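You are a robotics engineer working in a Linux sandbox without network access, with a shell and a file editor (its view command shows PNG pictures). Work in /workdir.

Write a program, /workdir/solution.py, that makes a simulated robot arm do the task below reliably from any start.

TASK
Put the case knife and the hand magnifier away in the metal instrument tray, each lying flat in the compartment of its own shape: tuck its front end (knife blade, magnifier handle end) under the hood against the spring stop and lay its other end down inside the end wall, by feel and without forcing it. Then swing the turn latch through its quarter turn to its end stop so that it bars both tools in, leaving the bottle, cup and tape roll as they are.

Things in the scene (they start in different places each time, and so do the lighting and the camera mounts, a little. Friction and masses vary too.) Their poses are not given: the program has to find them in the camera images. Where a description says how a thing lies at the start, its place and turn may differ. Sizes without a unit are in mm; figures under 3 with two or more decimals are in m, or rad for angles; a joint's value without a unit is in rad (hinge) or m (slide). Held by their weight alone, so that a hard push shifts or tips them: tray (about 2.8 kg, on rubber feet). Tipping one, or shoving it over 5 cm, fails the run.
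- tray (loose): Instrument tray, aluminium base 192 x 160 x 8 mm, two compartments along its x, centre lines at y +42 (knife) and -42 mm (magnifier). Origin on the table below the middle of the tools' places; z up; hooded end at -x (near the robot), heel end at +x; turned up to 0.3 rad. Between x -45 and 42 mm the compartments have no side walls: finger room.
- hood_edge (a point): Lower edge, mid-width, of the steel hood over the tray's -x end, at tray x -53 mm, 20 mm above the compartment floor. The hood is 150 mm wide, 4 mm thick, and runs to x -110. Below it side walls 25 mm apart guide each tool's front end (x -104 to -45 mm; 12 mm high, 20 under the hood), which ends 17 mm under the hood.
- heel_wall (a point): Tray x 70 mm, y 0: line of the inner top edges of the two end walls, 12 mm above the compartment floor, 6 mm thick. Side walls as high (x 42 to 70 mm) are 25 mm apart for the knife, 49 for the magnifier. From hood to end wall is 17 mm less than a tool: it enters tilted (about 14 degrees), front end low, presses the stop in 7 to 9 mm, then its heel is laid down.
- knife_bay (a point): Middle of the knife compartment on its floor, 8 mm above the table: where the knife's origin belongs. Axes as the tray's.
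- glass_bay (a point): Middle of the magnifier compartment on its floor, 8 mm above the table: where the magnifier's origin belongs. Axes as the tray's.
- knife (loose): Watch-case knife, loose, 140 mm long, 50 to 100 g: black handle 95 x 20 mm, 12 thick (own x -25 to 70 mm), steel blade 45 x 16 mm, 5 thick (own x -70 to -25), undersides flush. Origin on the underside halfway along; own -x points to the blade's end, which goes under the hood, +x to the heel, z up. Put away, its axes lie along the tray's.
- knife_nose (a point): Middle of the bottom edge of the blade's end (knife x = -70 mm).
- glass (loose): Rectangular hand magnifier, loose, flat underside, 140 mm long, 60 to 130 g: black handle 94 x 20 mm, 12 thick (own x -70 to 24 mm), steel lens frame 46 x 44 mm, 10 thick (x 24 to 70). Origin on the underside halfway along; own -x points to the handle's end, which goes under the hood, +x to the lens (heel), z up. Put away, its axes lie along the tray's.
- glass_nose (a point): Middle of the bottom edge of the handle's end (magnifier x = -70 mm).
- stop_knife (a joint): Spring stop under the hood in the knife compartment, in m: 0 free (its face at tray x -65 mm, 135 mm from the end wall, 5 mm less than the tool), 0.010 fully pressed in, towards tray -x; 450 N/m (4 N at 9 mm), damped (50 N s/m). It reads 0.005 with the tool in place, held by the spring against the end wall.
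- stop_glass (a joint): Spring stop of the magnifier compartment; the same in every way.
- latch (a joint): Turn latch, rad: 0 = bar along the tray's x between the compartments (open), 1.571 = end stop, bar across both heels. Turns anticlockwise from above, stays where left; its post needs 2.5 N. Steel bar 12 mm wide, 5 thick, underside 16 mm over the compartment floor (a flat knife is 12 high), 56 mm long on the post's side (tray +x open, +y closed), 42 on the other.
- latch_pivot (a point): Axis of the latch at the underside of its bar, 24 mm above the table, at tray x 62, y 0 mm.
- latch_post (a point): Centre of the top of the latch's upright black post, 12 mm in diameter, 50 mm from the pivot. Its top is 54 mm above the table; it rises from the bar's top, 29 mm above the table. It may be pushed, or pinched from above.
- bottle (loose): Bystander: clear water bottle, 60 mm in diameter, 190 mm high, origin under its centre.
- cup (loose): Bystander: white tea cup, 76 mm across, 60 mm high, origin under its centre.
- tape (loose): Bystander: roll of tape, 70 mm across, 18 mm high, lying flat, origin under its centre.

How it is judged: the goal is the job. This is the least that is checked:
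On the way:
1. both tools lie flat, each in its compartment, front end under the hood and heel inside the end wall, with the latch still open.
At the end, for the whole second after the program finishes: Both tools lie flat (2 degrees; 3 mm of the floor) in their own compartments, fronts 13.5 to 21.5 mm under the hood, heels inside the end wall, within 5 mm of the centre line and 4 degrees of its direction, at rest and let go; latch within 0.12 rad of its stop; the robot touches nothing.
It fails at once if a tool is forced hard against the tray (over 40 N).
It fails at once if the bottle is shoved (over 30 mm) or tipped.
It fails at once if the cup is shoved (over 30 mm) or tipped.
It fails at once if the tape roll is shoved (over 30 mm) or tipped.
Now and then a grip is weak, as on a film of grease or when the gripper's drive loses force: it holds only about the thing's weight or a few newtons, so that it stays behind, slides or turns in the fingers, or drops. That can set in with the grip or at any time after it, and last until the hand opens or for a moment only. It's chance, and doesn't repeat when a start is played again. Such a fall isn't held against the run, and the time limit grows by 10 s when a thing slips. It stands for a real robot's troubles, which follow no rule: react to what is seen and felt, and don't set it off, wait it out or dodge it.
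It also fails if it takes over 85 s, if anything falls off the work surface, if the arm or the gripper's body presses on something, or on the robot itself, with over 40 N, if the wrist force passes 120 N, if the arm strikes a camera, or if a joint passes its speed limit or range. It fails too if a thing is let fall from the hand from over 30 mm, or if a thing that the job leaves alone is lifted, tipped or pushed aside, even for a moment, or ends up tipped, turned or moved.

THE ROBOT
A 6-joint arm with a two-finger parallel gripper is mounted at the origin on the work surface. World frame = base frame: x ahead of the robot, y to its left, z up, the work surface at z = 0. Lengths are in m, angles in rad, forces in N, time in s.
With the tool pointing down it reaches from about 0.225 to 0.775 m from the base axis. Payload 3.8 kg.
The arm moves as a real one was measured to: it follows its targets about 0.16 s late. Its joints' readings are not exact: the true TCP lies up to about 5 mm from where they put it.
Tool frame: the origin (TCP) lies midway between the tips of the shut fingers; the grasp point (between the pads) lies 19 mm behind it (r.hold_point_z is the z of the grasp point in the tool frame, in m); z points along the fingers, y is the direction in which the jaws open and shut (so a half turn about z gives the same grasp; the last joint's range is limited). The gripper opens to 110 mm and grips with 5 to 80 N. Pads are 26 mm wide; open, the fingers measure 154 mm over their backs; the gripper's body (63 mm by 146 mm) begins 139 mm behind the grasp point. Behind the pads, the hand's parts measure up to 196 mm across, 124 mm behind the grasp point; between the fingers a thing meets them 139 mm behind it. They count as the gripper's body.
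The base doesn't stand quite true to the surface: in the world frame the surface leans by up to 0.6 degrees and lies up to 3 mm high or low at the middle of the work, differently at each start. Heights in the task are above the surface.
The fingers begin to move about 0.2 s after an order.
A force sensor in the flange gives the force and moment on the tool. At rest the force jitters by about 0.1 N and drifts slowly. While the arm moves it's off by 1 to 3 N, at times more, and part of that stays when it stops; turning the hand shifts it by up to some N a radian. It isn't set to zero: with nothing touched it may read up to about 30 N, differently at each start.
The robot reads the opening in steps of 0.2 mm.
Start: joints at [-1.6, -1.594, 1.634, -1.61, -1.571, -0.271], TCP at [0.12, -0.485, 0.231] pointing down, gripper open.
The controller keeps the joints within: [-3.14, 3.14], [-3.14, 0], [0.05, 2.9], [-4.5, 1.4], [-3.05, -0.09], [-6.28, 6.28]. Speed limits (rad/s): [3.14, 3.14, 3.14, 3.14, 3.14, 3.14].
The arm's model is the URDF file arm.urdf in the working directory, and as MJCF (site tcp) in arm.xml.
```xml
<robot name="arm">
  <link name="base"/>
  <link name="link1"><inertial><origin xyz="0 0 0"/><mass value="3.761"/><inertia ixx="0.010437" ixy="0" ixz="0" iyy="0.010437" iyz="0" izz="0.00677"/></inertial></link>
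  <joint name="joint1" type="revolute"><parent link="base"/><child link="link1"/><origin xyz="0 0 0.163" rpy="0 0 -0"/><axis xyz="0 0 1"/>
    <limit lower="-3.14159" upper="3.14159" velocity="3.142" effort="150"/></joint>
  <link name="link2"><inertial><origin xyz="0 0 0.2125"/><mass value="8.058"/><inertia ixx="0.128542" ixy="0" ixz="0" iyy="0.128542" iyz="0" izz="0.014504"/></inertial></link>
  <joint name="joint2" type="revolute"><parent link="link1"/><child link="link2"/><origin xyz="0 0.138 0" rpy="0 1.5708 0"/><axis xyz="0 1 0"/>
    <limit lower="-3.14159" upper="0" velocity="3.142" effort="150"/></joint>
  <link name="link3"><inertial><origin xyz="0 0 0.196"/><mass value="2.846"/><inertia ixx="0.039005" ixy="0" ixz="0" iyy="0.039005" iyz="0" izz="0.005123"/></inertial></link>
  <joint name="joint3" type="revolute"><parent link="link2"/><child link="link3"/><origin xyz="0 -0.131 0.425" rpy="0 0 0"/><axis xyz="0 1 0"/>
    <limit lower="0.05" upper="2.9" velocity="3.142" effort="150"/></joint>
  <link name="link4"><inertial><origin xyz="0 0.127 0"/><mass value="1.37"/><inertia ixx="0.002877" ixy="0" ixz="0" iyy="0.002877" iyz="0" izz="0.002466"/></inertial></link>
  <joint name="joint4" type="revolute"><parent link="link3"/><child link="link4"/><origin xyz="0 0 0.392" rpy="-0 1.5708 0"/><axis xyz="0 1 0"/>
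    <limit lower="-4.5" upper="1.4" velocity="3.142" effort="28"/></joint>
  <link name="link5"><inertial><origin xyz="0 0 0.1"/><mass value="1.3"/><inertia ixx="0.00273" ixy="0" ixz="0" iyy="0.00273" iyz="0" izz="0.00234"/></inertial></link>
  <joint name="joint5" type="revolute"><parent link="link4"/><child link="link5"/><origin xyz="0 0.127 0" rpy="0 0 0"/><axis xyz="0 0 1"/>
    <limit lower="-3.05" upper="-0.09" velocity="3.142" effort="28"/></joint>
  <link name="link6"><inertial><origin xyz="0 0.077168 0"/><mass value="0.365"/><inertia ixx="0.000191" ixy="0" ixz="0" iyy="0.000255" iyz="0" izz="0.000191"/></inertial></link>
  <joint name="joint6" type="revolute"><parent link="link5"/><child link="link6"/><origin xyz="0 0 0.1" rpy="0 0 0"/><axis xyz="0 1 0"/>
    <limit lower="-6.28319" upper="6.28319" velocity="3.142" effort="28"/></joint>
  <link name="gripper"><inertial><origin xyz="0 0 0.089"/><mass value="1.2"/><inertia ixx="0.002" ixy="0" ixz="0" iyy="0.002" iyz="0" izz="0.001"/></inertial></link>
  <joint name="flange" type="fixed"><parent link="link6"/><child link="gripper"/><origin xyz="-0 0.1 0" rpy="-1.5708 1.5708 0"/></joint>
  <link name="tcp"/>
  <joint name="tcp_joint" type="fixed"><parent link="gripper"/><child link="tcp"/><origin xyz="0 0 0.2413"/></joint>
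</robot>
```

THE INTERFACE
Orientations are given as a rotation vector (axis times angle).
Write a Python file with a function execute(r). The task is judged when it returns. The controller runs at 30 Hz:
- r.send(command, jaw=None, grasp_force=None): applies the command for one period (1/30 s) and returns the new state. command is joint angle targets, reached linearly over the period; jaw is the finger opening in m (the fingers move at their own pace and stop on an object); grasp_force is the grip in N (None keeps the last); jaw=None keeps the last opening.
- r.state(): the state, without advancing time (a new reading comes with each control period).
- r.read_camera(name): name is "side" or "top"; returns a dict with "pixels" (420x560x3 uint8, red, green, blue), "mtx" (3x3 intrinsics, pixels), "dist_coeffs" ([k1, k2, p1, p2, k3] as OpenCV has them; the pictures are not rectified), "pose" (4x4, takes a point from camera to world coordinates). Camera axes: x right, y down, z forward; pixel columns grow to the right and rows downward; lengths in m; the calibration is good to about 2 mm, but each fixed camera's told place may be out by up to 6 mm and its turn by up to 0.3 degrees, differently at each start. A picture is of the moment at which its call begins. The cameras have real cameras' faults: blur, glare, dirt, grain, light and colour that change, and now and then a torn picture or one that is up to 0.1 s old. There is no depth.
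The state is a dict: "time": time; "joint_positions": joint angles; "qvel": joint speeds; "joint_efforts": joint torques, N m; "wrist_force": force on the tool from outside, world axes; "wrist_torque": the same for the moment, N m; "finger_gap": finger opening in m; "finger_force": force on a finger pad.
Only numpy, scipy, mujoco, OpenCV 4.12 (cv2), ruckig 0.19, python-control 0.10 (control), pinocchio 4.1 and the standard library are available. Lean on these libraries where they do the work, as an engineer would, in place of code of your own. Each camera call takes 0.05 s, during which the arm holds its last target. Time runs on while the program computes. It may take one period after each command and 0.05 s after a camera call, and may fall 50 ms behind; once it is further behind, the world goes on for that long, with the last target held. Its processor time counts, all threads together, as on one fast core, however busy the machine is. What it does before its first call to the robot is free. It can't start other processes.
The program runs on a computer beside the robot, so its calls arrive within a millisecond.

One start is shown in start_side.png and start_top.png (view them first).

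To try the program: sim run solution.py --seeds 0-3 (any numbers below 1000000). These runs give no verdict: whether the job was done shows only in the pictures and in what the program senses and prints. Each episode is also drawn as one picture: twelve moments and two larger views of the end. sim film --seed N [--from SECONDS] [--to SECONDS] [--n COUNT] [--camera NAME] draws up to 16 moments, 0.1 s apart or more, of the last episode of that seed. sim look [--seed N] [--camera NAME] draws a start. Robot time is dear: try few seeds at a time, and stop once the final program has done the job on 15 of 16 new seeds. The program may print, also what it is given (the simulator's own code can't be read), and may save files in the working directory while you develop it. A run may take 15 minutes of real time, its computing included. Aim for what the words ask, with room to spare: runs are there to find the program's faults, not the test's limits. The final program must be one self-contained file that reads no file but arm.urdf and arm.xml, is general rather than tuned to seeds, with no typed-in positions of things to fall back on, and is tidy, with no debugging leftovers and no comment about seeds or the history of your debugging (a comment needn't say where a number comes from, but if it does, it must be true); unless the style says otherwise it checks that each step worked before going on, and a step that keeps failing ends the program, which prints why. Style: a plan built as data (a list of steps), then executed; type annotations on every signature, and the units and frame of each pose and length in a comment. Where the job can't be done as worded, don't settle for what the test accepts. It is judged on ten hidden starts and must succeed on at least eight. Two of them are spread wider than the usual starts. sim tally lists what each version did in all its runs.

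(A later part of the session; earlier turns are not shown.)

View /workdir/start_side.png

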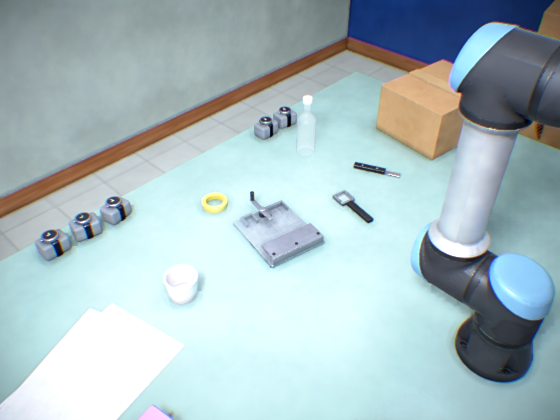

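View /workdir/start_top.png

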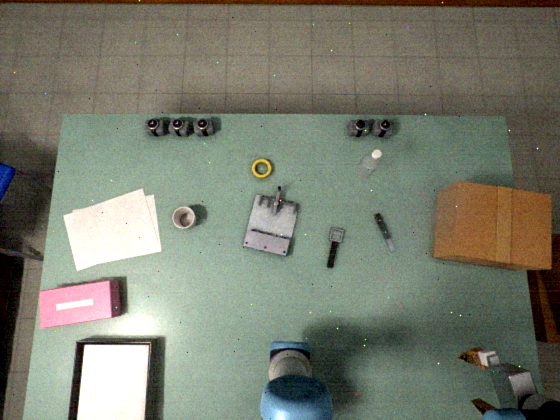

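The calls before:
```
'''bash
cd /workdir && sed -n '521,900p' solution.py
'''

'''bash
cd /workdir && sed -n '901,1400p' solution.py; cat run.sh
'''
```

```text
    acceleration: float  # m/s^2
    turn: float = 1.2  # rad/s


FAST, CARRY, NEAR = Pace(0.5, 1.4), Pace(0.25, 0.7), Pace(0.06, 0.4)
GENTLE, FEEL = Pace(0.025, 0.3, 0.25), Pace(0.014, 0.3, 0.2)


class Arm:
    """Moves the hand frame in the world and reads the force sensor."""

    def __init__(self, robot: Any) -> None:
        self.robot = robot
        self.model = mujoco.MjModel.from_xml_path("arm.xml")
        self.data = mujoco.MjData(self.model)
        self.state = robot.state()
        self.joints = np.array(self.state["joint_positions"])  # last targets, rad
        self.target = self.forward(self.joints)  # last hand pose ordered
        self.last_step = np.zeros(3)  # m, world: from the pose ordered before that
        self.jaw: float | None = None  # m
        self.grip: float | None = None  # N
        self.forces: deque[Array] = deque([np.array(self.state["wrist_force"])], maxlen=4)
        self.zero = self.forces[0]  # N, world: the reading with nothing touched

    def forward(self, joints: Array) -> Array:
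        """Hand pose at some joint angles (rad)."""
        self.data.qpos[:] = joints
        mujoco.mj_kinematics(self.model, self.data)
        site, pose = self.data.site("tcp"), np.eye(4)
        pose[:3, :3], pose[:3, 3] = site.xmat.reshape(3, 3), site.xpos
        return pose @ TCP_IN_HAND

    def inverse(self, pose: Array) -> Array:
        """Joint angles (rad), near the last targets, for a hand pose."""
        if np.hypot(*pose[:2, 3]) < NEAREST_REACH:
            raise StepFailed("the hand would come too near the base")
        joints, jacobian = self.joints.copy(), np.zeros((6, 6))
        for _ in range(12):
            now = self.forward(joints)
            error = np.r_[pose[:3, 3] - now[:3, 3], Rotation.from_matrix(pose[:3, :3] @ now[:3, :3].T).as_rotvec()]
            if np.abs(error).max() < 1e-5:
                low, high = self.model.jnt_range.T
                if np.all((low < joints) & (joints < high)):
                    return joints
                break
            mujoco.mj_comPos(self.model, self.data)
            mujoco.mj_jacSite(self.model, self.data, jacobian[:3], jacobian[3:], self.data.site("tcp").id)
            joints += np.linalg.solve(jacobian, error)
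        raise StepFailed(f"the hand cannot go on to {np.round(pose[:3, 3], 3)}")

    @property
    def pose(self) -> Array:
        """Hand pose by the joints' readings."""
        return self.forward(self.state["joint_positions"])

    def upper_arm(self) -> list[tuple[Array, Array, float]]:
        """Capsules (two world ends and a radius, m) that enclose the base, the shoulder and the upper arm."""
        self.forward(self.state["joint_positions"])
        link = self.data.body("link2")
        shoulder, axes = link.xpos.copy(), link.xmat.reshape(3, 3)
        elbow = shoulder + axes[:, 2] * self.model.body("link3").pos[2]
        return [(shoulder, elbow, 0.062), (np.zeros(3), shoulder * [0, 0, 1], 0.085),
                *[(joint - 0.13 * axes[:, 1], joint + 0.02 * axes[:, 1], 0.078) for joint in (shoulder, elbow)]]

    @property
    def gap(self) -> float:
        """Finger opening, m."""
        return float(self.state["finger_gap"])

    @property
    def force(self) -> Array:
        """Force on the hand since the last tare: N, world axes."""
        return self.forces[-1] - self.zero

    def tick(self, pose: Array | None = None) -> None:
        """One period (more if a joint would be too fast) towards a hand pose, or holding the last."""
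        start = self.joints
        if pose is not None:
            self.joints, self.target, self.last_step = self.inverse(pose), pose, (pose - self.target)[:3, 3]
        periods = 1 + int(np.abs(self.joints - start).max() / (JOINT_SPEED * DT))
        for joints in np.linspace(start, self.joints, periods + 1)[1:]:
            self.state = self.robot.send(joints, jaw=self.jaw, grasp_force=self.grip)
        self.forces.append(np.array(self.state["wrist_force"]))

    def wait(self, seconds: float) -> None:
        for _ in range(round(seconds / DT)):
            self.tick()

    def tare(self, settle: float = 0.3) -> None:
        """Give the arm `settle` (s) to come to rest and take the force then as zero."""
        self.wait(settle)
        self.zero = np.mean(self.forces, 0)

    def order_jaw(self, opening: float, grip: float) -> None:
        """Set the opening (m) and grip (N) that go out with the next periods."""
        self.jaw, self.grip = opening, grip

    def move_jaw(self, opening: float, grip: float) -> float:
        """Move the fingers until they stop; returns the gap (m)."""
        self.order_jaw(opening, grip)
        self.wait(0.2)
        gaps: deque[float] = deque(maxlen=4)
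        for _ in range(90):
            self.tick()
            gaps.append(self.gap)
            if len(gaps) == gaps.maxlen and np.ptp(gaps) < 0.1 * MM:
                break
        return self.gap

    def move(self, *poses: Array, pace: Pace, until: Callable[[], bool] | None = None,
             blend: float = 15 * MM) -> bool:
        """Go through hand poses, rounding corners within `blend` (m); True if `until` cut it short."""
        scale = np.array([1, 1, 1, 5, 5, 5])  # 5 rad count as 1 m
        planner, order, output = Ruckig(6, DT), InputParameter(6), OutputParameter(6)
        order.synchronization = Synchronization.Phase
        order.max_velocity = [pace.speed] * 3 + [pace.turn] * 3
        order.max_acceleration = pace.acceleration * scale
        order.max_jerk = 12 * pace.acceleration * scale
        order.current_position = coordinates(self.target)
        for pose in poses:
            goal = coordinates(pose)
            order.target_position = goal
            while True:
                arrived = planner.update(order, output) != Result.Working
                output.pass_to_input(order)
                self.tick(frame(*output.new_position))
                if until is not None and until():
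                    return True
                if arrived or (pose is not poses[-1] and np.abs((goal - output.new_position) / scale).max() < blend):
                    break
        return False

    def brake(self) -> None:
        """Run out smoothly from a move that was cut short."""
        step = self.last_step
        for share in (0.8, 0.6, 0.4, 0.2):
            self.tick(frame(*share * step) @ self.target)

    def touch_down(self, depth: float, limit: float = 3.5) -> Array | None:
        """Sink by up to `depth` (m) until a force of `limit` (N); returns the hand pose at first touch."""
        self.tare()
        if not self.move(frame(z=-depth) @ self.target, pace=FEEL, until=lambda: self.force[2] > limit):
            return None
        touch = frame(z=self.pose[2, 3] + self.force[2] / CONTACT_STIFFNESS - self.target[2, 3]) @ self.target
        self.tick(frame(z=TIP_CLEARANCE) @ touch)
        return touch

    def centre_on(self, width: float) -> Array | None:
        """Pinch a fixed thing about `width` (m) across lightly and yield until both fingers press alike.

        The fingers close slowly and the hand gives way at first touch, lest the thing be shoved.
        Returns the hand pose then, or None if there is no such thing between the fingers.
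        """
        opening, balanced = self.gap, 0
        across = self.target[:3, 1]
        self.tare(0.25)
        for jaw in np.arange(opening, width - 8 * MM, -PINCH_SPEED * DT):
            self.order_jaw(jaw, LIGHT_GRIP)
            self.tick()
            push = across @ self.force
            if abs(push) > 1.0 and self.state["finger_force"] > 0.2:
                self.tick(self.target @ frame(y=np.sign(push) * max(self.gap - width + 1 * MM, 0) / 2))
                break
        self.move_jaw(0, LIGHT_GRIP)
        for _ in range(60):
            push = across @ self.force
            balanced = balanced + 1 if abs(push) < 1.5 else 0
            if balanced == 3:
                break
            off_centre = across @ (self.pose - self.target)[:3, 3] + push / CONTACT_STIFFNESS  # m, of the target
            self.tick(self.target @ frame(y=0.5 * off_centre))
        centred = self.pose if balanced == 3 and abs(self.gap - width) < 6 * MM else None
        self.order_jaw(opening, LIGHT_GRIP)
        self.wait(0.3)
        return centred


# --------------------------------------------------------------------------------------- steps

CAMERA_TRUST = {"top": 0.6, "side": 0.4}  # weights for the tray's pose
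SCREW_CONTRAST = 0.45  # least that counts as seeing a screw
WIDE_JAW, NARROW_JAW = 40 * MM, 30 * MM  # m: openings on the table and among the tray's walls
TRAVEL_Z = 85 * MM  # m, tray frame: of the empty fingertips, over the latch post and the cup
LOW_CARRY_Z, HIGH_CARRY_Z = 42 * MM, 75 * MM  # m, tray frame: of a tool's underside, over the hood or the cup
LOW_CARRY_Y = -95 * MM  # m, tray frame: a tool from -y of this can be carried low
BESIDE_TRAY_Y = -135 * MM  # m, tray frame: where a carried tool lines up with the tray
BOTTLE_BERTH = 150 * MM  # m from the bottle's axis to the TCP as it passes
ENTRY_X = -37 * MM  # m, tray frame: where a nose is lowered, short of the guide walls
ENTRY_TILT = np.radians(12)  # rad
NOSE_HOVER = 1.5 * MM  # m over the floor while sliding in
PRESS_DEPTH = 8 * MM  # m, of the spring stop
PRESS_SPEED = 12 * MM  # m/s
STOP_DAMPING = 50.0  # N s/m
BLOCKED_FORCE = 7.0  # N: more than the spring stop gives
LATCH_STOP_FORCE = 2.6  # N of pad force, which reads half a one-sided push: twice what the post needs
BUMP_FORCE = 11.0  # N: more than the sensor errs by while a tool is carried


@dataclass
class Job:
    """The robot and what it knows. Poses are in the world as the arm's joints measure it."""
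    arm: Arm
    park: Array  # hand pose from which the arm hides nothing
    tray: Array = field(default_factory=frame)  # pose, set by the first look
    latch: float = 0.0  # rad
    bottle: Array = field(default_factory=lambda: np.zeros(2))  # m, world x and y
    cameras: list[str] = field(default_factory=list)  # those fit to find tools with, the side camera last
    camera_shift: dict[str, Array] = field(default_factory=dict)  # m, world: added to the told place
    tray_skew: dict[str, Array] = field(default_factory=dict)  # the tray as a camera shows it, tray frame
    tools: dict[Tool, Array] = field(default_factory=dict)  # last known poses
    homes: dict[Tool, Array] = field(default_factory=dict)  # poses of free places on the table
    seated: set[Tool] = field(default_factory=set)
    bad_grips: list[Array] = field(default_factory=list)  # hand poses at which gripping has failed
    held: Tool | None = None
    hold: Array = field(default_factory=frame)  # the hand in the held tool's frame
    tray_felt: bool = False

    def look(self, camera: str, count: int) -> View:
        """The median of some pictures, which drops grain and tears."""
        shots = [self.arm.robot.read_camera(camera) for _ in range(count)]
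        image = np.median([shot["pixels"] for shot in shots], 0).astype(np.float32)
        pose = frame(*self.camera_shift.get(camera, ())) @ np.array(shots[0]["pose"])
        view = View(image, np.array(shots[0]["mtx"]), np.array(shots[0]["dist_coeffs"]), pose,
                    np.ones(image.shape[:2], bool))
        return view.without(self.arm.upper_arm())

    def follow_tray(self, camera: str, view: View) -> None:
        """Take note if a picture shows that the tray has been nudged."""
        if camera not in self.tray_skew:
            return
        seen, contrast = tray_from_screws(view, self.tray)
        moved = seen @ np.linalg.inv(self.tray_skew[camera])
        nudge = np.abs(apply(moved, SCREWS) - apply(self.tray, SCREWS)).max()
        if contrast.min() > SCREW_CONTRAST and nudge > 1.2 * MM:
            self.tray = moved
            self.tools.update({tool: moved @ tool.bay for tool in self.seated})

    def shift_scene(self, shift: ArrayLike) -> None:
        """Move all that the cameras have told by `shift` (m, tray axes)."""
        world = self.tray[:3, :3] @ shift
        self.tray, self.bottle = frame(*world) @ self.tray, self.bottle + world[:2]
        self.camera_shift = {name: old + world for name, old in self.camera_shift.items()}
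        self.tools = {tool: frame(*world) @ pose for tool, pose in self.tools.items()}

    def tool_scene(self, but: Tool | None = None) -> Scene:
        """The tools at their last known poses."""
        return [(tool.boxes, pose) for tool, pose in self.tools.items() if tool is not but]

    def tilted(self, x: float, y: float, z: float, tilt: float) -> Array:
        """Hand pose that puts the held tool's nose at x, y, z (m, frame of its bay), heel up by `tilt` (rad)."""
        return self.tray @ self.held.bay @ frame(x, y, z, pitch=-tilt) @ frame(HALF_LENGTH) @ self.hold

    def nose(self, hand: Array) -> Array:
        """The held tool's nose (m, frame of its bay) at a hand pose."""
        return between(self.tray @ self.held.bay, hand @ np.linalg.inv(self.hold) @ frame(-HALF_LENGTH))[:3, 3]

    def level_at(self, pose: Array, z: float) -> Array:
        """A level hand pose over `pose`, at height z (m, tray frame)."""
        x, y, _, yaw, _, _ = coordinates(pose)
        return frame(x, y, self.tray[2, 3] + z, yaw)

    def round_bottle(self, *poses: Array) -> list[Array]:
        """The hand poses of a path, with detours on the robot's side wherever it passes near the bottle."""
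        path = [self.arm.target]
        for pose in poses:
            start, leg = path[-1][:2, 3], (pose - path[-1])[:2, 3]
            share = (self.bottle - start) @ leg / max(leg @ leg, 1e-9)
            if 0.05 < share < 0.95 and np.linalg.norm(start + share * leg - self.bottle) < BOTTLE_BERTH - 5 * MM:
                aside = np.array([-leg[1], leg[0]]) / np.linalg.norm(leg)
                detour = frame(*(1 - share) * coordinates(path[-1]) + share * coordinates(pose))
                detour[:2, 3] = self.bottle - np.sign(aside @ self.bottle) * aside * BOTTLE_BERTH
                path.append(detour)
            path.append(pose)
        return path[1:]

    def travel(self, goal: Array) -> None:
        """Take the empty hand up, across and down to a hand pose."""
        arm = self.arm
        rise = max(self.tray[2, 3] + TRAVEL_Z - arm.target[2, 3], 0)
        over = frame(z=max(self.tray[2, 3] + TRAVEL_Z - goal[2, 3], 0)) @ goal
        arm.move(*self.round_bottle(frame(z=rise) @ arm.target, over, goal), pace=FAST, blend=12 * MM)

    def has_tool(self) -> bool:
        """Whether the finger gap is that of a gripped handle; the fingers flex by some mm."""
        return HANDLE_WIDTH - 8 * MM < self.arm.gap < HANDLE_WIDTH + 3 * MM

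    def carry(self, *poses: Array, pace: Pace, limit: float = BUMP_FORCE) -> None:
        """Move with a tool in hand; stops if it is lost or meets a force of `limit` (N)."""
        arm = self.arm
        recent: deque[Array] = deque([arm.force], maxlen=12)

        def bumped() -> bool:
            recent.append(arm.force)
            return bool(np.linalg.norm(recent[-1] - recent[0]) > limit)

        if arm.move(*poses, pace=pace, until=lambda: bumped() or not self.has_tool(), blend=8 * MM):
            if not self.has_tool():
                arm.brake()
                raise StepFailed("the tool slipped out of the fingers")
            arm.tick(arm.pose)
            raise StepFailed("the tool met something on the way")


def require(condition: bool, complaint: str) -> None:
    if not condition:
        raise StepFailed(complaint)


def find_things(job: Job) -> None:
    """First look: find the tray, make the cameras agree on it, and find the tools on the table."""
    job.camera_shift = {}
    views = {name: job.look(name, 5) for name in CAMERA_TRUST}
    rough = search_tray(list(views.values()))
    seen = {name: tray_from_screws(view, rough) for name, view in views.items()}
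    weights = np.array([CAMERA_TRUST[name] * (np.median(contrast) > SCREW_CONTRAST) * (0.1 + contrast.min()) ** 2
                        for name, (_, contrast) in seen.items()])
    require(weights.any(), "the tray is not to be seen")
    tray = frame(*np.average([coordinates(pose) for pose, _ in seen.values()], 0, weights))
    shifts = {name: (apply(tray, SCREWS[1]) - apply(pose, SCREWS[1])) * (weight > 0)
              for (name, (pose, _)), weight in zip(seen.items(), weights)}
    heel_shift, job.latch = fit_heel_end(replace(views["side"], pose=frame(*shifts["side"]) @ views["side"].pose), tray)
    shifts["side"] = shifts["side"] - heel_shift
    aligned = {name: replace(view, pose=frame(*shifts[name]) @ view.pose) for name, view in views.items()}
    job.cameras = [name for name, weight in zip(views, weights) if weight > 0 or name == "side"]
    job.tools = find_tools([aligned[name] for name in job.cameras], tray_scene(tray),
                           {tool: tray[:3, 0] for tool in TOOLS}, anywhere=False)
    job.tray, job.camera_shift, job.bottle = tray, shifts, find_bottle(aligned["top"], aligned["side"])
    job.tray_skew = {name: between(tray, frame(*shifts[name]) @ pose)
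                     for name, (pose, contrast) in seen.items() if contrast.min() > SCREW_CONTRAST}


def feel_tray(job: Job) -> None:
    """Correct the scene by touch: z on the tray's floor, y on the latch's pivot, x on its post."""
    arm = job.arm
    arm.order_jaw(WIDE_JAW, LIGHT_GRIP)
    job.travel(job.tray @ frame(-12 * MM, 0, FLOOR_Z + 13 * MM))
    floor = arm.touch_down(26 * MM)
    require(floor is not None, "the tray's floor was not felt")
    job.shift_scene([0, 0, between(job.tray, floor)[2, 3] - FLOOR_Z])

    pivot = job.tray @ PIVOT @ frame(z=1 * MM)
    arm.move(frame(z=pivot[2, 3] - arm.target[2, 3]) @ arm.target, pivot, pace=CARRY, blend=4 * MM)
    centred = arm.centre_on(PIVOT_WIDTH)
    require(centred is not None, "the latch's pivot was not felt")
    job.shift_scene([0, between(pivot, centred)[1, 3], 0])

    post = job.tray @ PIVOT @ frame(yaw=job.latch) @ frame(POST_RADIUS, 0, 14 * MM, np.pi / 2)
    arm.move(frame(z=40 * MM) @ arm.target, frame(z=26 * MM) @ post, post, pace=replace(FAST, turn=2.4), blend=5 * MM)
    centred = arm.centre_on(POST_WIDTH)
    require(centred is not None, "the latch's post was not felt")
    job.shift_scene([-between(post, centred)[1, 3], 0, 0])
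    job.homes = {tool: job.level_at(pose, 0) for tool, pose in job.tools.items()}
    job.tray_felt = True


def grip(job: Job, tool: Tool, hold: Array) -> None:
    """Close the fingers on a tool; `hold` is the hand in its frame."""
    gap = job.arm.move_jaw(0, FIRM_GRIP)
    if not job.has_tool():
        job.bad_grips.append(job.arm.target)
        raise StepFailed(f"the fingers closed to {gap / MM:.0f} mm, not on the handle")
    job.held, job.hold = tool, hold


def release(job: Job) -> None:
    """Open the fingers and note where the tool was left."""
    job.tools[job.held] = job.arm.target @ np.linalg.inv(job.hold)
    job.held = None
    require(job.arm.move_jaw(NARROW_JAW, FIRM_GRIP) > NARROW_JAW - 4 * MM, "the fingers did not open")


def pick_from_table(job: Job, tool: Tool) -> None:
    """Feel for the table astride the handle, so that the tool's underside is known, and grip."""
    arm = job.arm
    above = job.level_at(job.tools[tool] @ frame(tool.grip_x), 11 * MM)
    neighbours = tray_scene(job.tray, job.latch) + job.tool_scene(but=tool)
    crowded = any(finger_floor(neighbours, above @ frame(y=side)) > -np.inf for side in (-6 * MM, 6 * MM))
    arm.order_jaw(NARROW_JAW + 2 * MM if crowded else WIDE_JAW, LIGHT_GRIP)
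    job.travel(frame(z=14 * MM) @ above)
    landed = arm.move(above, pace=NEAR, until=lambda: arm.state["finger_force"] > 2)
```

```text
    require(not landed, "a finger came down on something")
    table = arm.touch_down(22 * MM)
    require(table is not None, "the table was not felt")
    arm.wait(0.1)
    grip(job, tool, frame(tool.grip_x, 0, TIP_CLEARANCE))


def finger_floor(scene: Scene, hand: Array) -> float:
    """World height (m) of the highest thing under the open fingers at a hand pose."""
    sides = np.r_[-27:-12:3, 15:30:3]  # mm, hand frame
    tips = apply(hand, np.stack(np.meshgrid(np.arange(-15, 16, 3), sides, [0]), -1).reshape(-1, 3) * MM)
    highest = -np.inf
    for boxes, pose in scene:
        local = apply(np.linalg.inv(pose), tips)[:, None] / MM
        under = np.all((boxes[:, [0, 2]] <= local[..., :2]) & (local[..., :2] <= boxes[:, [1, 3]]), -1)
        tops = tips[:, None, 2] + (boxes[:, 5] - local[..., 2]) * MM
        highest = max(highest, tops[under].max(initial=-np.inf))
    return highest


def pick_from_tray(job: Job, tool: Tool) -> None:
    """Grip a tool that lies on the tray or on the other tool, at a place where the fingers have room."""
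    arm, pose = job.arm, job.tools[tool]
    scene = tray_scene(job.tray, job.latch) + job.tool_scene()
    options = []  # (cost, hand in the tool's frame)
    for x in np.arange(tool.boxes[0, 0], tool.boxes[0, 1] + 1, 3) * MM:
        hand = pose @ frame(x, 0, TIP_CLEARANCE)
        raised = max(finger_floor(scene, hand) + TIP_CLEARANCE - hand[2, 3], 0)
        tried = sum(np.linalg.norm((hand - bad)[:2, 3]) < 10 * MM for bad in job.bad_grips)
        options.append((15 * raised + abs(x - tool.grip_x) + 0.1 * tried, frame(x, 0, TIP_CLEARANCE + raised)))
    hand = pose @ min(options, key=lambda option: option[0])[1]
    arm.order_jaw(NARROW_JAW + 2 * MM, LIGHT_GRIP)
    job.travel(frame(z=16 * MM) @ hand)
    arm.touch_down(16 * MM)  # stops short if the fingers land on something
    arm.wait(0.2)
    grip(job, tool, between(pose, arm.target))


def lift(job: Job, z: float) -> list[Array]:
    """Hand poses that draw the held tool out from under the hood, if it is there, and up to z (m, tray frame)."""
    hand = job.arm.target
    ends = apply(between(job.tray, hand @ np.linalg.inv(job.hold)), [(-HALF_LENGTH, 0, 0), (HALF_LENGTH, 0, 0)])
    (x, y, height), rear = ends[ends[:, 0].argsort()]
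    poses = []
    if -110 * MM < x < ENTRY_X - 6 * MM and abs(y) < 80 * MM and height < WALL_TOP_Z:
        tilt = max(0.8 * ENTRY_TILT - (rear[2] - height) / (2 * HALF_LENGTH), 0)
        hinge = job.tray @ frame(x, y, height)
        poses.append(hinge @ frame(z=1 * MM, pitch=-tilt) @ between(hinge, hand))
        hand = frame(*job.tray[:3, 0] * (ENTRY_X - x)) @ poses[-1]
        poses.append(hand)
    return [*poses, frame(z=max(z - ends[:, 2].min(), 0)) @ hand]


def return_to_table(job: Job) -> None:
    """Lay the held tool on the table, which also levels it if it has turned in the fingers."""
    arm, home = job.arm, job.homes[job.held]
    *withdrawal, raised = lift(job, HIGH_CARRY_Z - 12 * MM)
    for pose in withdrawal:
        job.carry(pose, pace=GENTLE, limit=BLOCKED_FORCE)
    resting = home @ frame(job.hold[0, 3], 0, TIP_CLEARANCE)
    over = frame(z=raised[2, 3] - resting[2, 3]) @ resting
    job.carry(*job.round_bottle(raised, over, frame(z=50 * MM) @ resting), pace=CARRY)
    job.carry(frame(z=12 * MM) @ resting, pace=NEAR, limit=2 * BUMP_FORCE)
    require(arm.touch_down(24 * MM, limit=8.0) is not None, "the table was not felt")
    release(job)


def carry_to_bay(job: Job, tool: Tool) -> None:
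    """Bring the tool low over the table to its bay and lower it tilted, nose short of the guide walls."""
    start_y = between(job.tray, job.arm.target)[1, 3]
    z = LOW_CARRY_Z if start_y < LOW_CARRY_Y else HIGH_CARRY_Z
    raised = frame(z=z) @ job.arm.target
    beside = job.tilted(ENTRY_X - 50 * MM, max(start_y, BESIDE_TRAY_Y) - tool.bay_y, z - FLOOR_Z, 0)
    over = job.tilted(ENTRY_X - 4 * MM, 0, z - FLOOR_Z, ENTRY_TILT)
    job.carry(*job.round_bottle(raised, beside), over, pace=CARRY)
    job.carry(job.tilted(ENTRY_X, 0, 9 * MM, ENTRY_TILT), pace=NEAR, limit=6.0)
    job.carry(job.tilted(ENTRY_X, 0, NOSE_HOVER, ENTRY_TILT), pace=FEEL, limit=5.0)


def raise_heel(job: Job) -> None:
    """Tilt a tool that was gripped with its nose already in the guide, and ease it off the stop."""
    x, y, _ = job.nose(job.arm.target)
    for nose_x in (x + 2 * MM, max(x, STOP_FACE_X) + 11 * MM):
        job.carry(job.tilted(nose_x, y, NOSE_HOVER, ENTRY_TILT), pace=GENTLE, limit=BLOCKED_FORCE)


def slide_in(job: Job, face_x: float) -> Literal["pressed", "blocked", "slack"]:
    """Slide the nose along the guide, yielding to its walls, until the stop is pressed in.

    face_x (m, tray frame) is where the nose should meet the stop. The depth is judged by the spring's
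    force, which holds even if the tool slides in the fingers; "slack" means that no spring was felt.
    """
    arm = job.arm
    arm.tare()
    nose, zeroed = job.nose(arm.target), False
    pressed_force = SPRING_RATE * PRESS_DEPTH + STOP_DAMPING * PRESS_SPEED
    while True:
        require(job.has_tool(), "the tool slipped out of the fingers")
        force = job.tray[:3, :3].T @ (np.mean(list(arm.forces)[-3:], 0) - arm.zero)
        rubbing = np.sign(force[1:]) * np.maximum(np.abs(force[1:]) - 1.0, 0)
        depth = face_x - job.nose(arm.pose)[0]
        if not zeroed and depth > -7 * MM and abs(force[0]) < 1.5:
            arm.zero, zeroed = arm.zero + force[0] * job.tray[:3, 0], True
            continue
        blocked = job.tray[:3, 0] @ arm.force > BLOCKED_FORCE
        pressed = depth > PRESS_DEPTH - 3 * MM and force[0] - 0.4 * np.abs(rubbing).sum() > pressed_force
        if blocked or pressed or depth > PRESS_DEPTH + 12 * MM:
            nose[0] = face_x - depth + (2 * MM if blocked else -force[0] / ARM_STIFFNESS)
            arm.tick(job.tilted(*nose, ENTRY_TILT))
            arm.wait(0.2 if blocked else 0)
            if depth < -1 * MM:
                return "blocked"
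            return "pressed" if blocked or force[0] > 0.4 * pressed_force else "slack"
        nose += np.r_[-PRESS_SPEED * DT, 0.04 * MM * rubbing]
        arm.tick(job.tilted(*nose, ENTRY_TILT))


def press_stop(job: Job, tool: Tool) -> None:
    """Tuck the nose under the hood and press the stop in, trying to either side if a guide wall blocks it."""
    face_x = STOP_FACE_X + tool.nose_height * np.sin(ENTRY_TILT)
    for side in (3 * MM, -3 * MM, None):
        outcome = slide_in(job, face_x)
        if outcome == "pressed":
            return
        if outcome == "slack":
            lower_heel(job, tool)
            raise StepFailed("the spring stop was not felt")
        x, y, z = job.nose(job.arm.target)
        require(side is not None and x > HOOD_EDGE_X + 4 * MM, "the nose does not go under the hood")
        x = max(x, ENTRY_X - 2 * MM)
        for pose in (job.tilted(x, y, z, ENTRY_TILT), job.tilted(x, side, NOSE_HOVER, ENTRY_TILT)):
            job.carry(pose, pace=GENTLE, limit=BLOCKED_FORCE)


def lower_heel(job: Job, tool: Tool) -> bool:
    """Turn the tool down about its nose's top edge, which keeps the stop pressed, and let go where it rests.

    Returns whether it came to rest flat.
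    """
    arm = job.arm
    x, y, z = job.nose(arm.target)
    x -= tool.nose_height * np.sin(ENTRY_TILT)

    def resting() -> bool:
        return bool(arm.force[2] > 4.0)

    landed = (arm.move(job.tilted(x, y, z + 1 * MM, 0), pace=Pace(0.02, 0.1, 0.25), until=resting)
              or arm.move(job.tilted(x, y, -3 * MM, 0), pace=replace(FEEL, speed=0.006), until=resting))
    heel_lift = -coordinates(between(job.tray, arm.pose))[4]
    arm.tick(frame(z=0.5 * MM) @ arm.pose)
    release(job)
    return bool(landed and heel_lift < np.radians(2))


def lay_down(job: Job, tool: Tool) -> None:
    """Lay the heel down inside the end wall."""
    require(lower_heel(job, tool), "the heel did not come down inside the end wall")


def step_back_and_look(job: Job) -> View:
    """Raise the hand clear of the side camera's sight of the tray, and take its picture."""
    raised = frame(z=job.tray[2, 3] + 70 * MM - job.arm.target[2, 3]) @ job.arm.target
    job.arm.move(raised, job.level_at(frame(*job.tray[:3, :3] @ [20 * MM, -30 * MM, 0]) @ raised, 115 * MM),
                 pace=FAST, blend=12 * MM)
    job.arm.wait(0.15)
    view = job.look("side", 3)
    job.follow_tray("side", view)
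    return view


def confirm_seated(job: Job, tool: Tool) -> None:
    """See that the tool has stayed in its compartment."""
    require(looks_seated(step_back_and_look(job), tool, job.tray, job.latch), "it does not lie in its compartment")
    job.tools[tool] = job.tray @ tool.bay
    job.seated.add(tool)


def turn_latch(job: Job, goal: float) -> None:
    """Push the post along its arc to the end stop at `goal` (rad), loosely caged between the fingers."""
    arm, way = job.arm, np.sign(goal - LATCH_SHUT / 2)
    slack = (NARROW_JAW - POST_WIDTH) / 2 / POST_RADIUS  # rad by which the post trails the hand

    def hand_at(angle: float) -> Array:
        return job.tray @ PIVOT @ frame(yaw=angle) @ frame(POST_RADIUS, 0, 13 * MM)

    def swing(start: float, end: float, rate: float) -> tuple[float, bool]:
        """Turn the hand between angles (rad) at `rate` (rad/s); returns how far, and whether it was stopped."""
        for angle in np.linspace(start, end, 2 + int(abs(end - start) / (rate * DT))):
            arm.tick(hand_at(angle))
            if arm.state["finger_force"] > LATCH_STOP_FORCE:
                return angle, True
        return end, False

    arm.order_jaw(NARROW_JAW, FIRM_GRIP)
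    job.travel(hand_at(job.latch))
    arm.wait(0.15)
    angle, stopped = swing(job.latch, goal + way * (slack - 0.12), 0.75)
    if not stopped:
        angle, stopped = swing(angle, goal + way * (slack + 0.25), 0.14)
    job.latch = coordinates(between(job.tray, arm.pose))[3] - way * slack
    arm.move(hand_at(angle - way * slack), pace=NEAR)
    require(stopped and abs(job.latch - goal) < 0.15, f"the latch's end stop was not felt (at {job.latch:.2f} rad)")
    job.latch = goal


def confirm_shut(job: Job) -> None:
    """See that the latch is shut over both tools."""
    view = step_back_and_look(job)
    job.latch = find_latch([view], job.tray, job.tool_scene())
    require(job.latch > LATCH_SHUT - 0.1, f"the latch is seen at {job.latch:.2f} rad")
    for tool in TOOLS:
        require(looks_seated(view, tool, job.tray, job.latch), f"the {tool.name} has left its compartment")


def survey(job: Job) -> None:
    """After a mishap: empty the hand, take the arm out of sight and see where everything is now."""
    arm = job.arm
    if job.held is not None and job.has_tool():
        try:
            return_to_table(job)
        except StepFailed as reason:
            print(f"Setting the tool down where it is: {reason}.")
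            if job.has_tool():
                arm.touch_down(HIGH_CARRY_Z)
    if job.held is not None:
        release(job)
    arm.move_jaw(NARROW_JAW, LIGHT_GRIP)
    raised = frame(z=max(job.tray[2, 3] + TRAVEL_Z + 30 * MM - arm.target[2, 3], 0)) @ arm.target
    arm.move(*job.round_bottle(raised, job.park), pace=FAST, blend=25 * MM)
    arm.wait(0.15)
    if not job.tray_felt:
        return
    views = [job.look(name, 3) for name in job.cameras]
    side = views[-1]
    job.follow_tray(job.cameras[0], views[0])
    job.latch = find_latch(views, job.tray, [])
    job.seated = {tool for tool in TOOLS if looks_seated(side, tool, job.tray, job.latch)}
    job.tools.update({tool: job.tray @ tool.bay for tool in job.seated})
    others = tray_scene(job.tray, job.latch) + [(tool.boxes, job.tools[tool]) for tool in job.seated]
    loose = [tool for tool in TOOLS if tool not in job.seated]
    if loose:
        headings = {tool: job.tools[tool][:3, 0] for tool in loose}
        job.tools.update(find_tools(views, others, headings, anywhere=len(views) > 1))


# ---------------------------------------------------------------------------------------- plan

MAX_FAILURES = 3  # of any one step
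MAX_LOOKS = 6


@dataclass(frozen=True)
class Step:
    name: str
    run: Callable[[Job], None]


LOOK_AGAIN = Step("look again", survey)  # the plan is made anew after this step


def is_perched(job: Job, tool: Tool) -> bool:
    """Whether the tool lies with its nose in its guide and its heel on the end wall."""
    x, y, z, yaw, pitch, _ = coordinates(between(job.tray @ tool.bay, job.tools[tool]))
    return bool(-4 * MM < x < 22 * MM and abs(y) < 6 * MM and z < 12 * MM and abs(yaw) < 0.1 and pitch < 0.03)


def pick_perched(job: Job, tool: Tool) -> None:
    """Grip a tool that rests on the floor and the end wall, which fix its height and tilt."""
    x, y, _, yaw, _, _ = coordinates(between(job.tray @ tool.bay, job.tools[tool]))
    tilt = np.arctan2(WALL_TOP_Z - FLOOR_Z, 2 * HALF_LENGTH - x)
    job.tools[tool] = job.tray @ tool.bay @ frame(max(x, 3 * MM), y, HALF_LENGTH * np.sin(tilt), yaw, -tilt)
    pick_from_tray(job, tool)


def is_on_table(job: Job, tool: Tool) -> bool:
    """Whether the tool lies flat with room for the fingers down to the table."""
    pose = job.tools[tool]
    scene = tray_scene(job.tray, job.latch) + job.tool_scene(but=tool)
    x, y, _ = apply(between(job.tray, pose), np.outer(np.linspace(-1, 1, 15), [HALF_LENGTH, 0, 0])).T
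    on_tray = np.any((-114 * MM < x) & (x < 82 * MM) & (np.abs(y) < 86 * MM))
    has_room = finger_floor(scene, pose @ frame(tool.grip_x)) == -np.inf
    return bool(not on_tray and has_room and abs(coordinates(pose)[4]) < 0.12)


def stow_steps(job: Job, tool: Tool) -> list[Step]:
    """The steps that take a tool from where it lies into its compartment."""
    fetch = [Step(f"pick up the {tool.name}", partial(pick_from_table, tool=tool)),
             Step(f"carry the {tool.name} to its compartment", partial(carry_to_bay, tool=tool))]
    if job.tray_felt and is_perched(job, tool):
        fetch = [Step(f"grip the {tool.name} anew", partial(pick_perched, tool=tool)),
                 Step(f"raise the {tool.name}'s heel", raise_heel)]
    elif job.tray_felt and not is_on_table(job, tool):
        return [Step(f"take the {tool.name} from where it fell", partial(pick_from_tray, tool=tool)),
                Step(f"lay the {tool.name} on the table", return_to_table), LOOK_AGAIN]
    return [*fetch,
            Step(f"press the {tool.name} against its stop", partial(press_stop, tool=tool)),
            Step(f"lay the {tool.name} down", partial(lay_down, tool=tool)),
            Step(f"check the {tool.name}", partial(confirm_seated, tool=tool))]


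def make_plan(job: Job) -> list[Step]:
    """All that is left to do, given what is known."""
    plan = []
    if not job.tray_felt:
        plan += [Step("find the tray and the tools", find_things), Step("feel the tray", feel_tray)]
    loose = [tool for tool in TOOLS if tool not in job.seated]
    if job.tray_felt:
        loose.sort(key=partial(is_on_table, job))
    if loose and job.latch > 0.25:
        plan.append(Step("open the latch", partial(turn_latch, goal=0.0)))
    for tool in loose:
        plan += stow_steps(job, tool)
    if loose or job.latch < LATCH_SHUT - 0.05:
        plan.append(Step("shut the latch", partial(turn_latch, goal=LATCH_SHUT)))
    return [*plan, Step("check the tray", confirm_shut)]


def execute(r: Any) -> None:
    """Run the plan; when a step fails, look again and plan anew from what is seen."""
    cv2.setNumThreads(1)
    arm = Arm(r)
    job = Job(arm, park=frame(*arm.target[:3, 3], yaw=-0.7))
    failures: Counter[str] = Counter()
    plan, looks = make_plan(job), 0
    while plan:
        step = plan.pop(0)
        try:
            step.run(job)
        except StepFailed as reason:
            print(f"Could not {step.name}: {reason}.")
            failures[step.name] += 1
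            if failures[step.name] == MAX_FAILURES:
                print(f"Giving up: this step has failed {MAX_FAILURES} times.")
                return
            plan = [LOOK_AGAIN]
        else:
            if step is LOOK_AGAIN:
                looks += 1
                if looks > MAX_LOOKS:
                    print(f"Giving up: the job is not done after {MAX_LOOKS} fresh starts.")
                    return
                plan = make_plan(job)
    print("Both tools are put away and the latch is shut.")
cd /workdir; sim run t.py --seeds $1 > out.txt; cat out.txt >> all.txt; grep -v '^    \[' out.txt | grep -v 'pinch gap\|drawn' | grep -vE '^    [0-9.]+ (press|lay the \w+ down|check the [km]|carry|feel|find)' | sed 's/np.float64//g; s/(forces smoothed.*limit)//'
```

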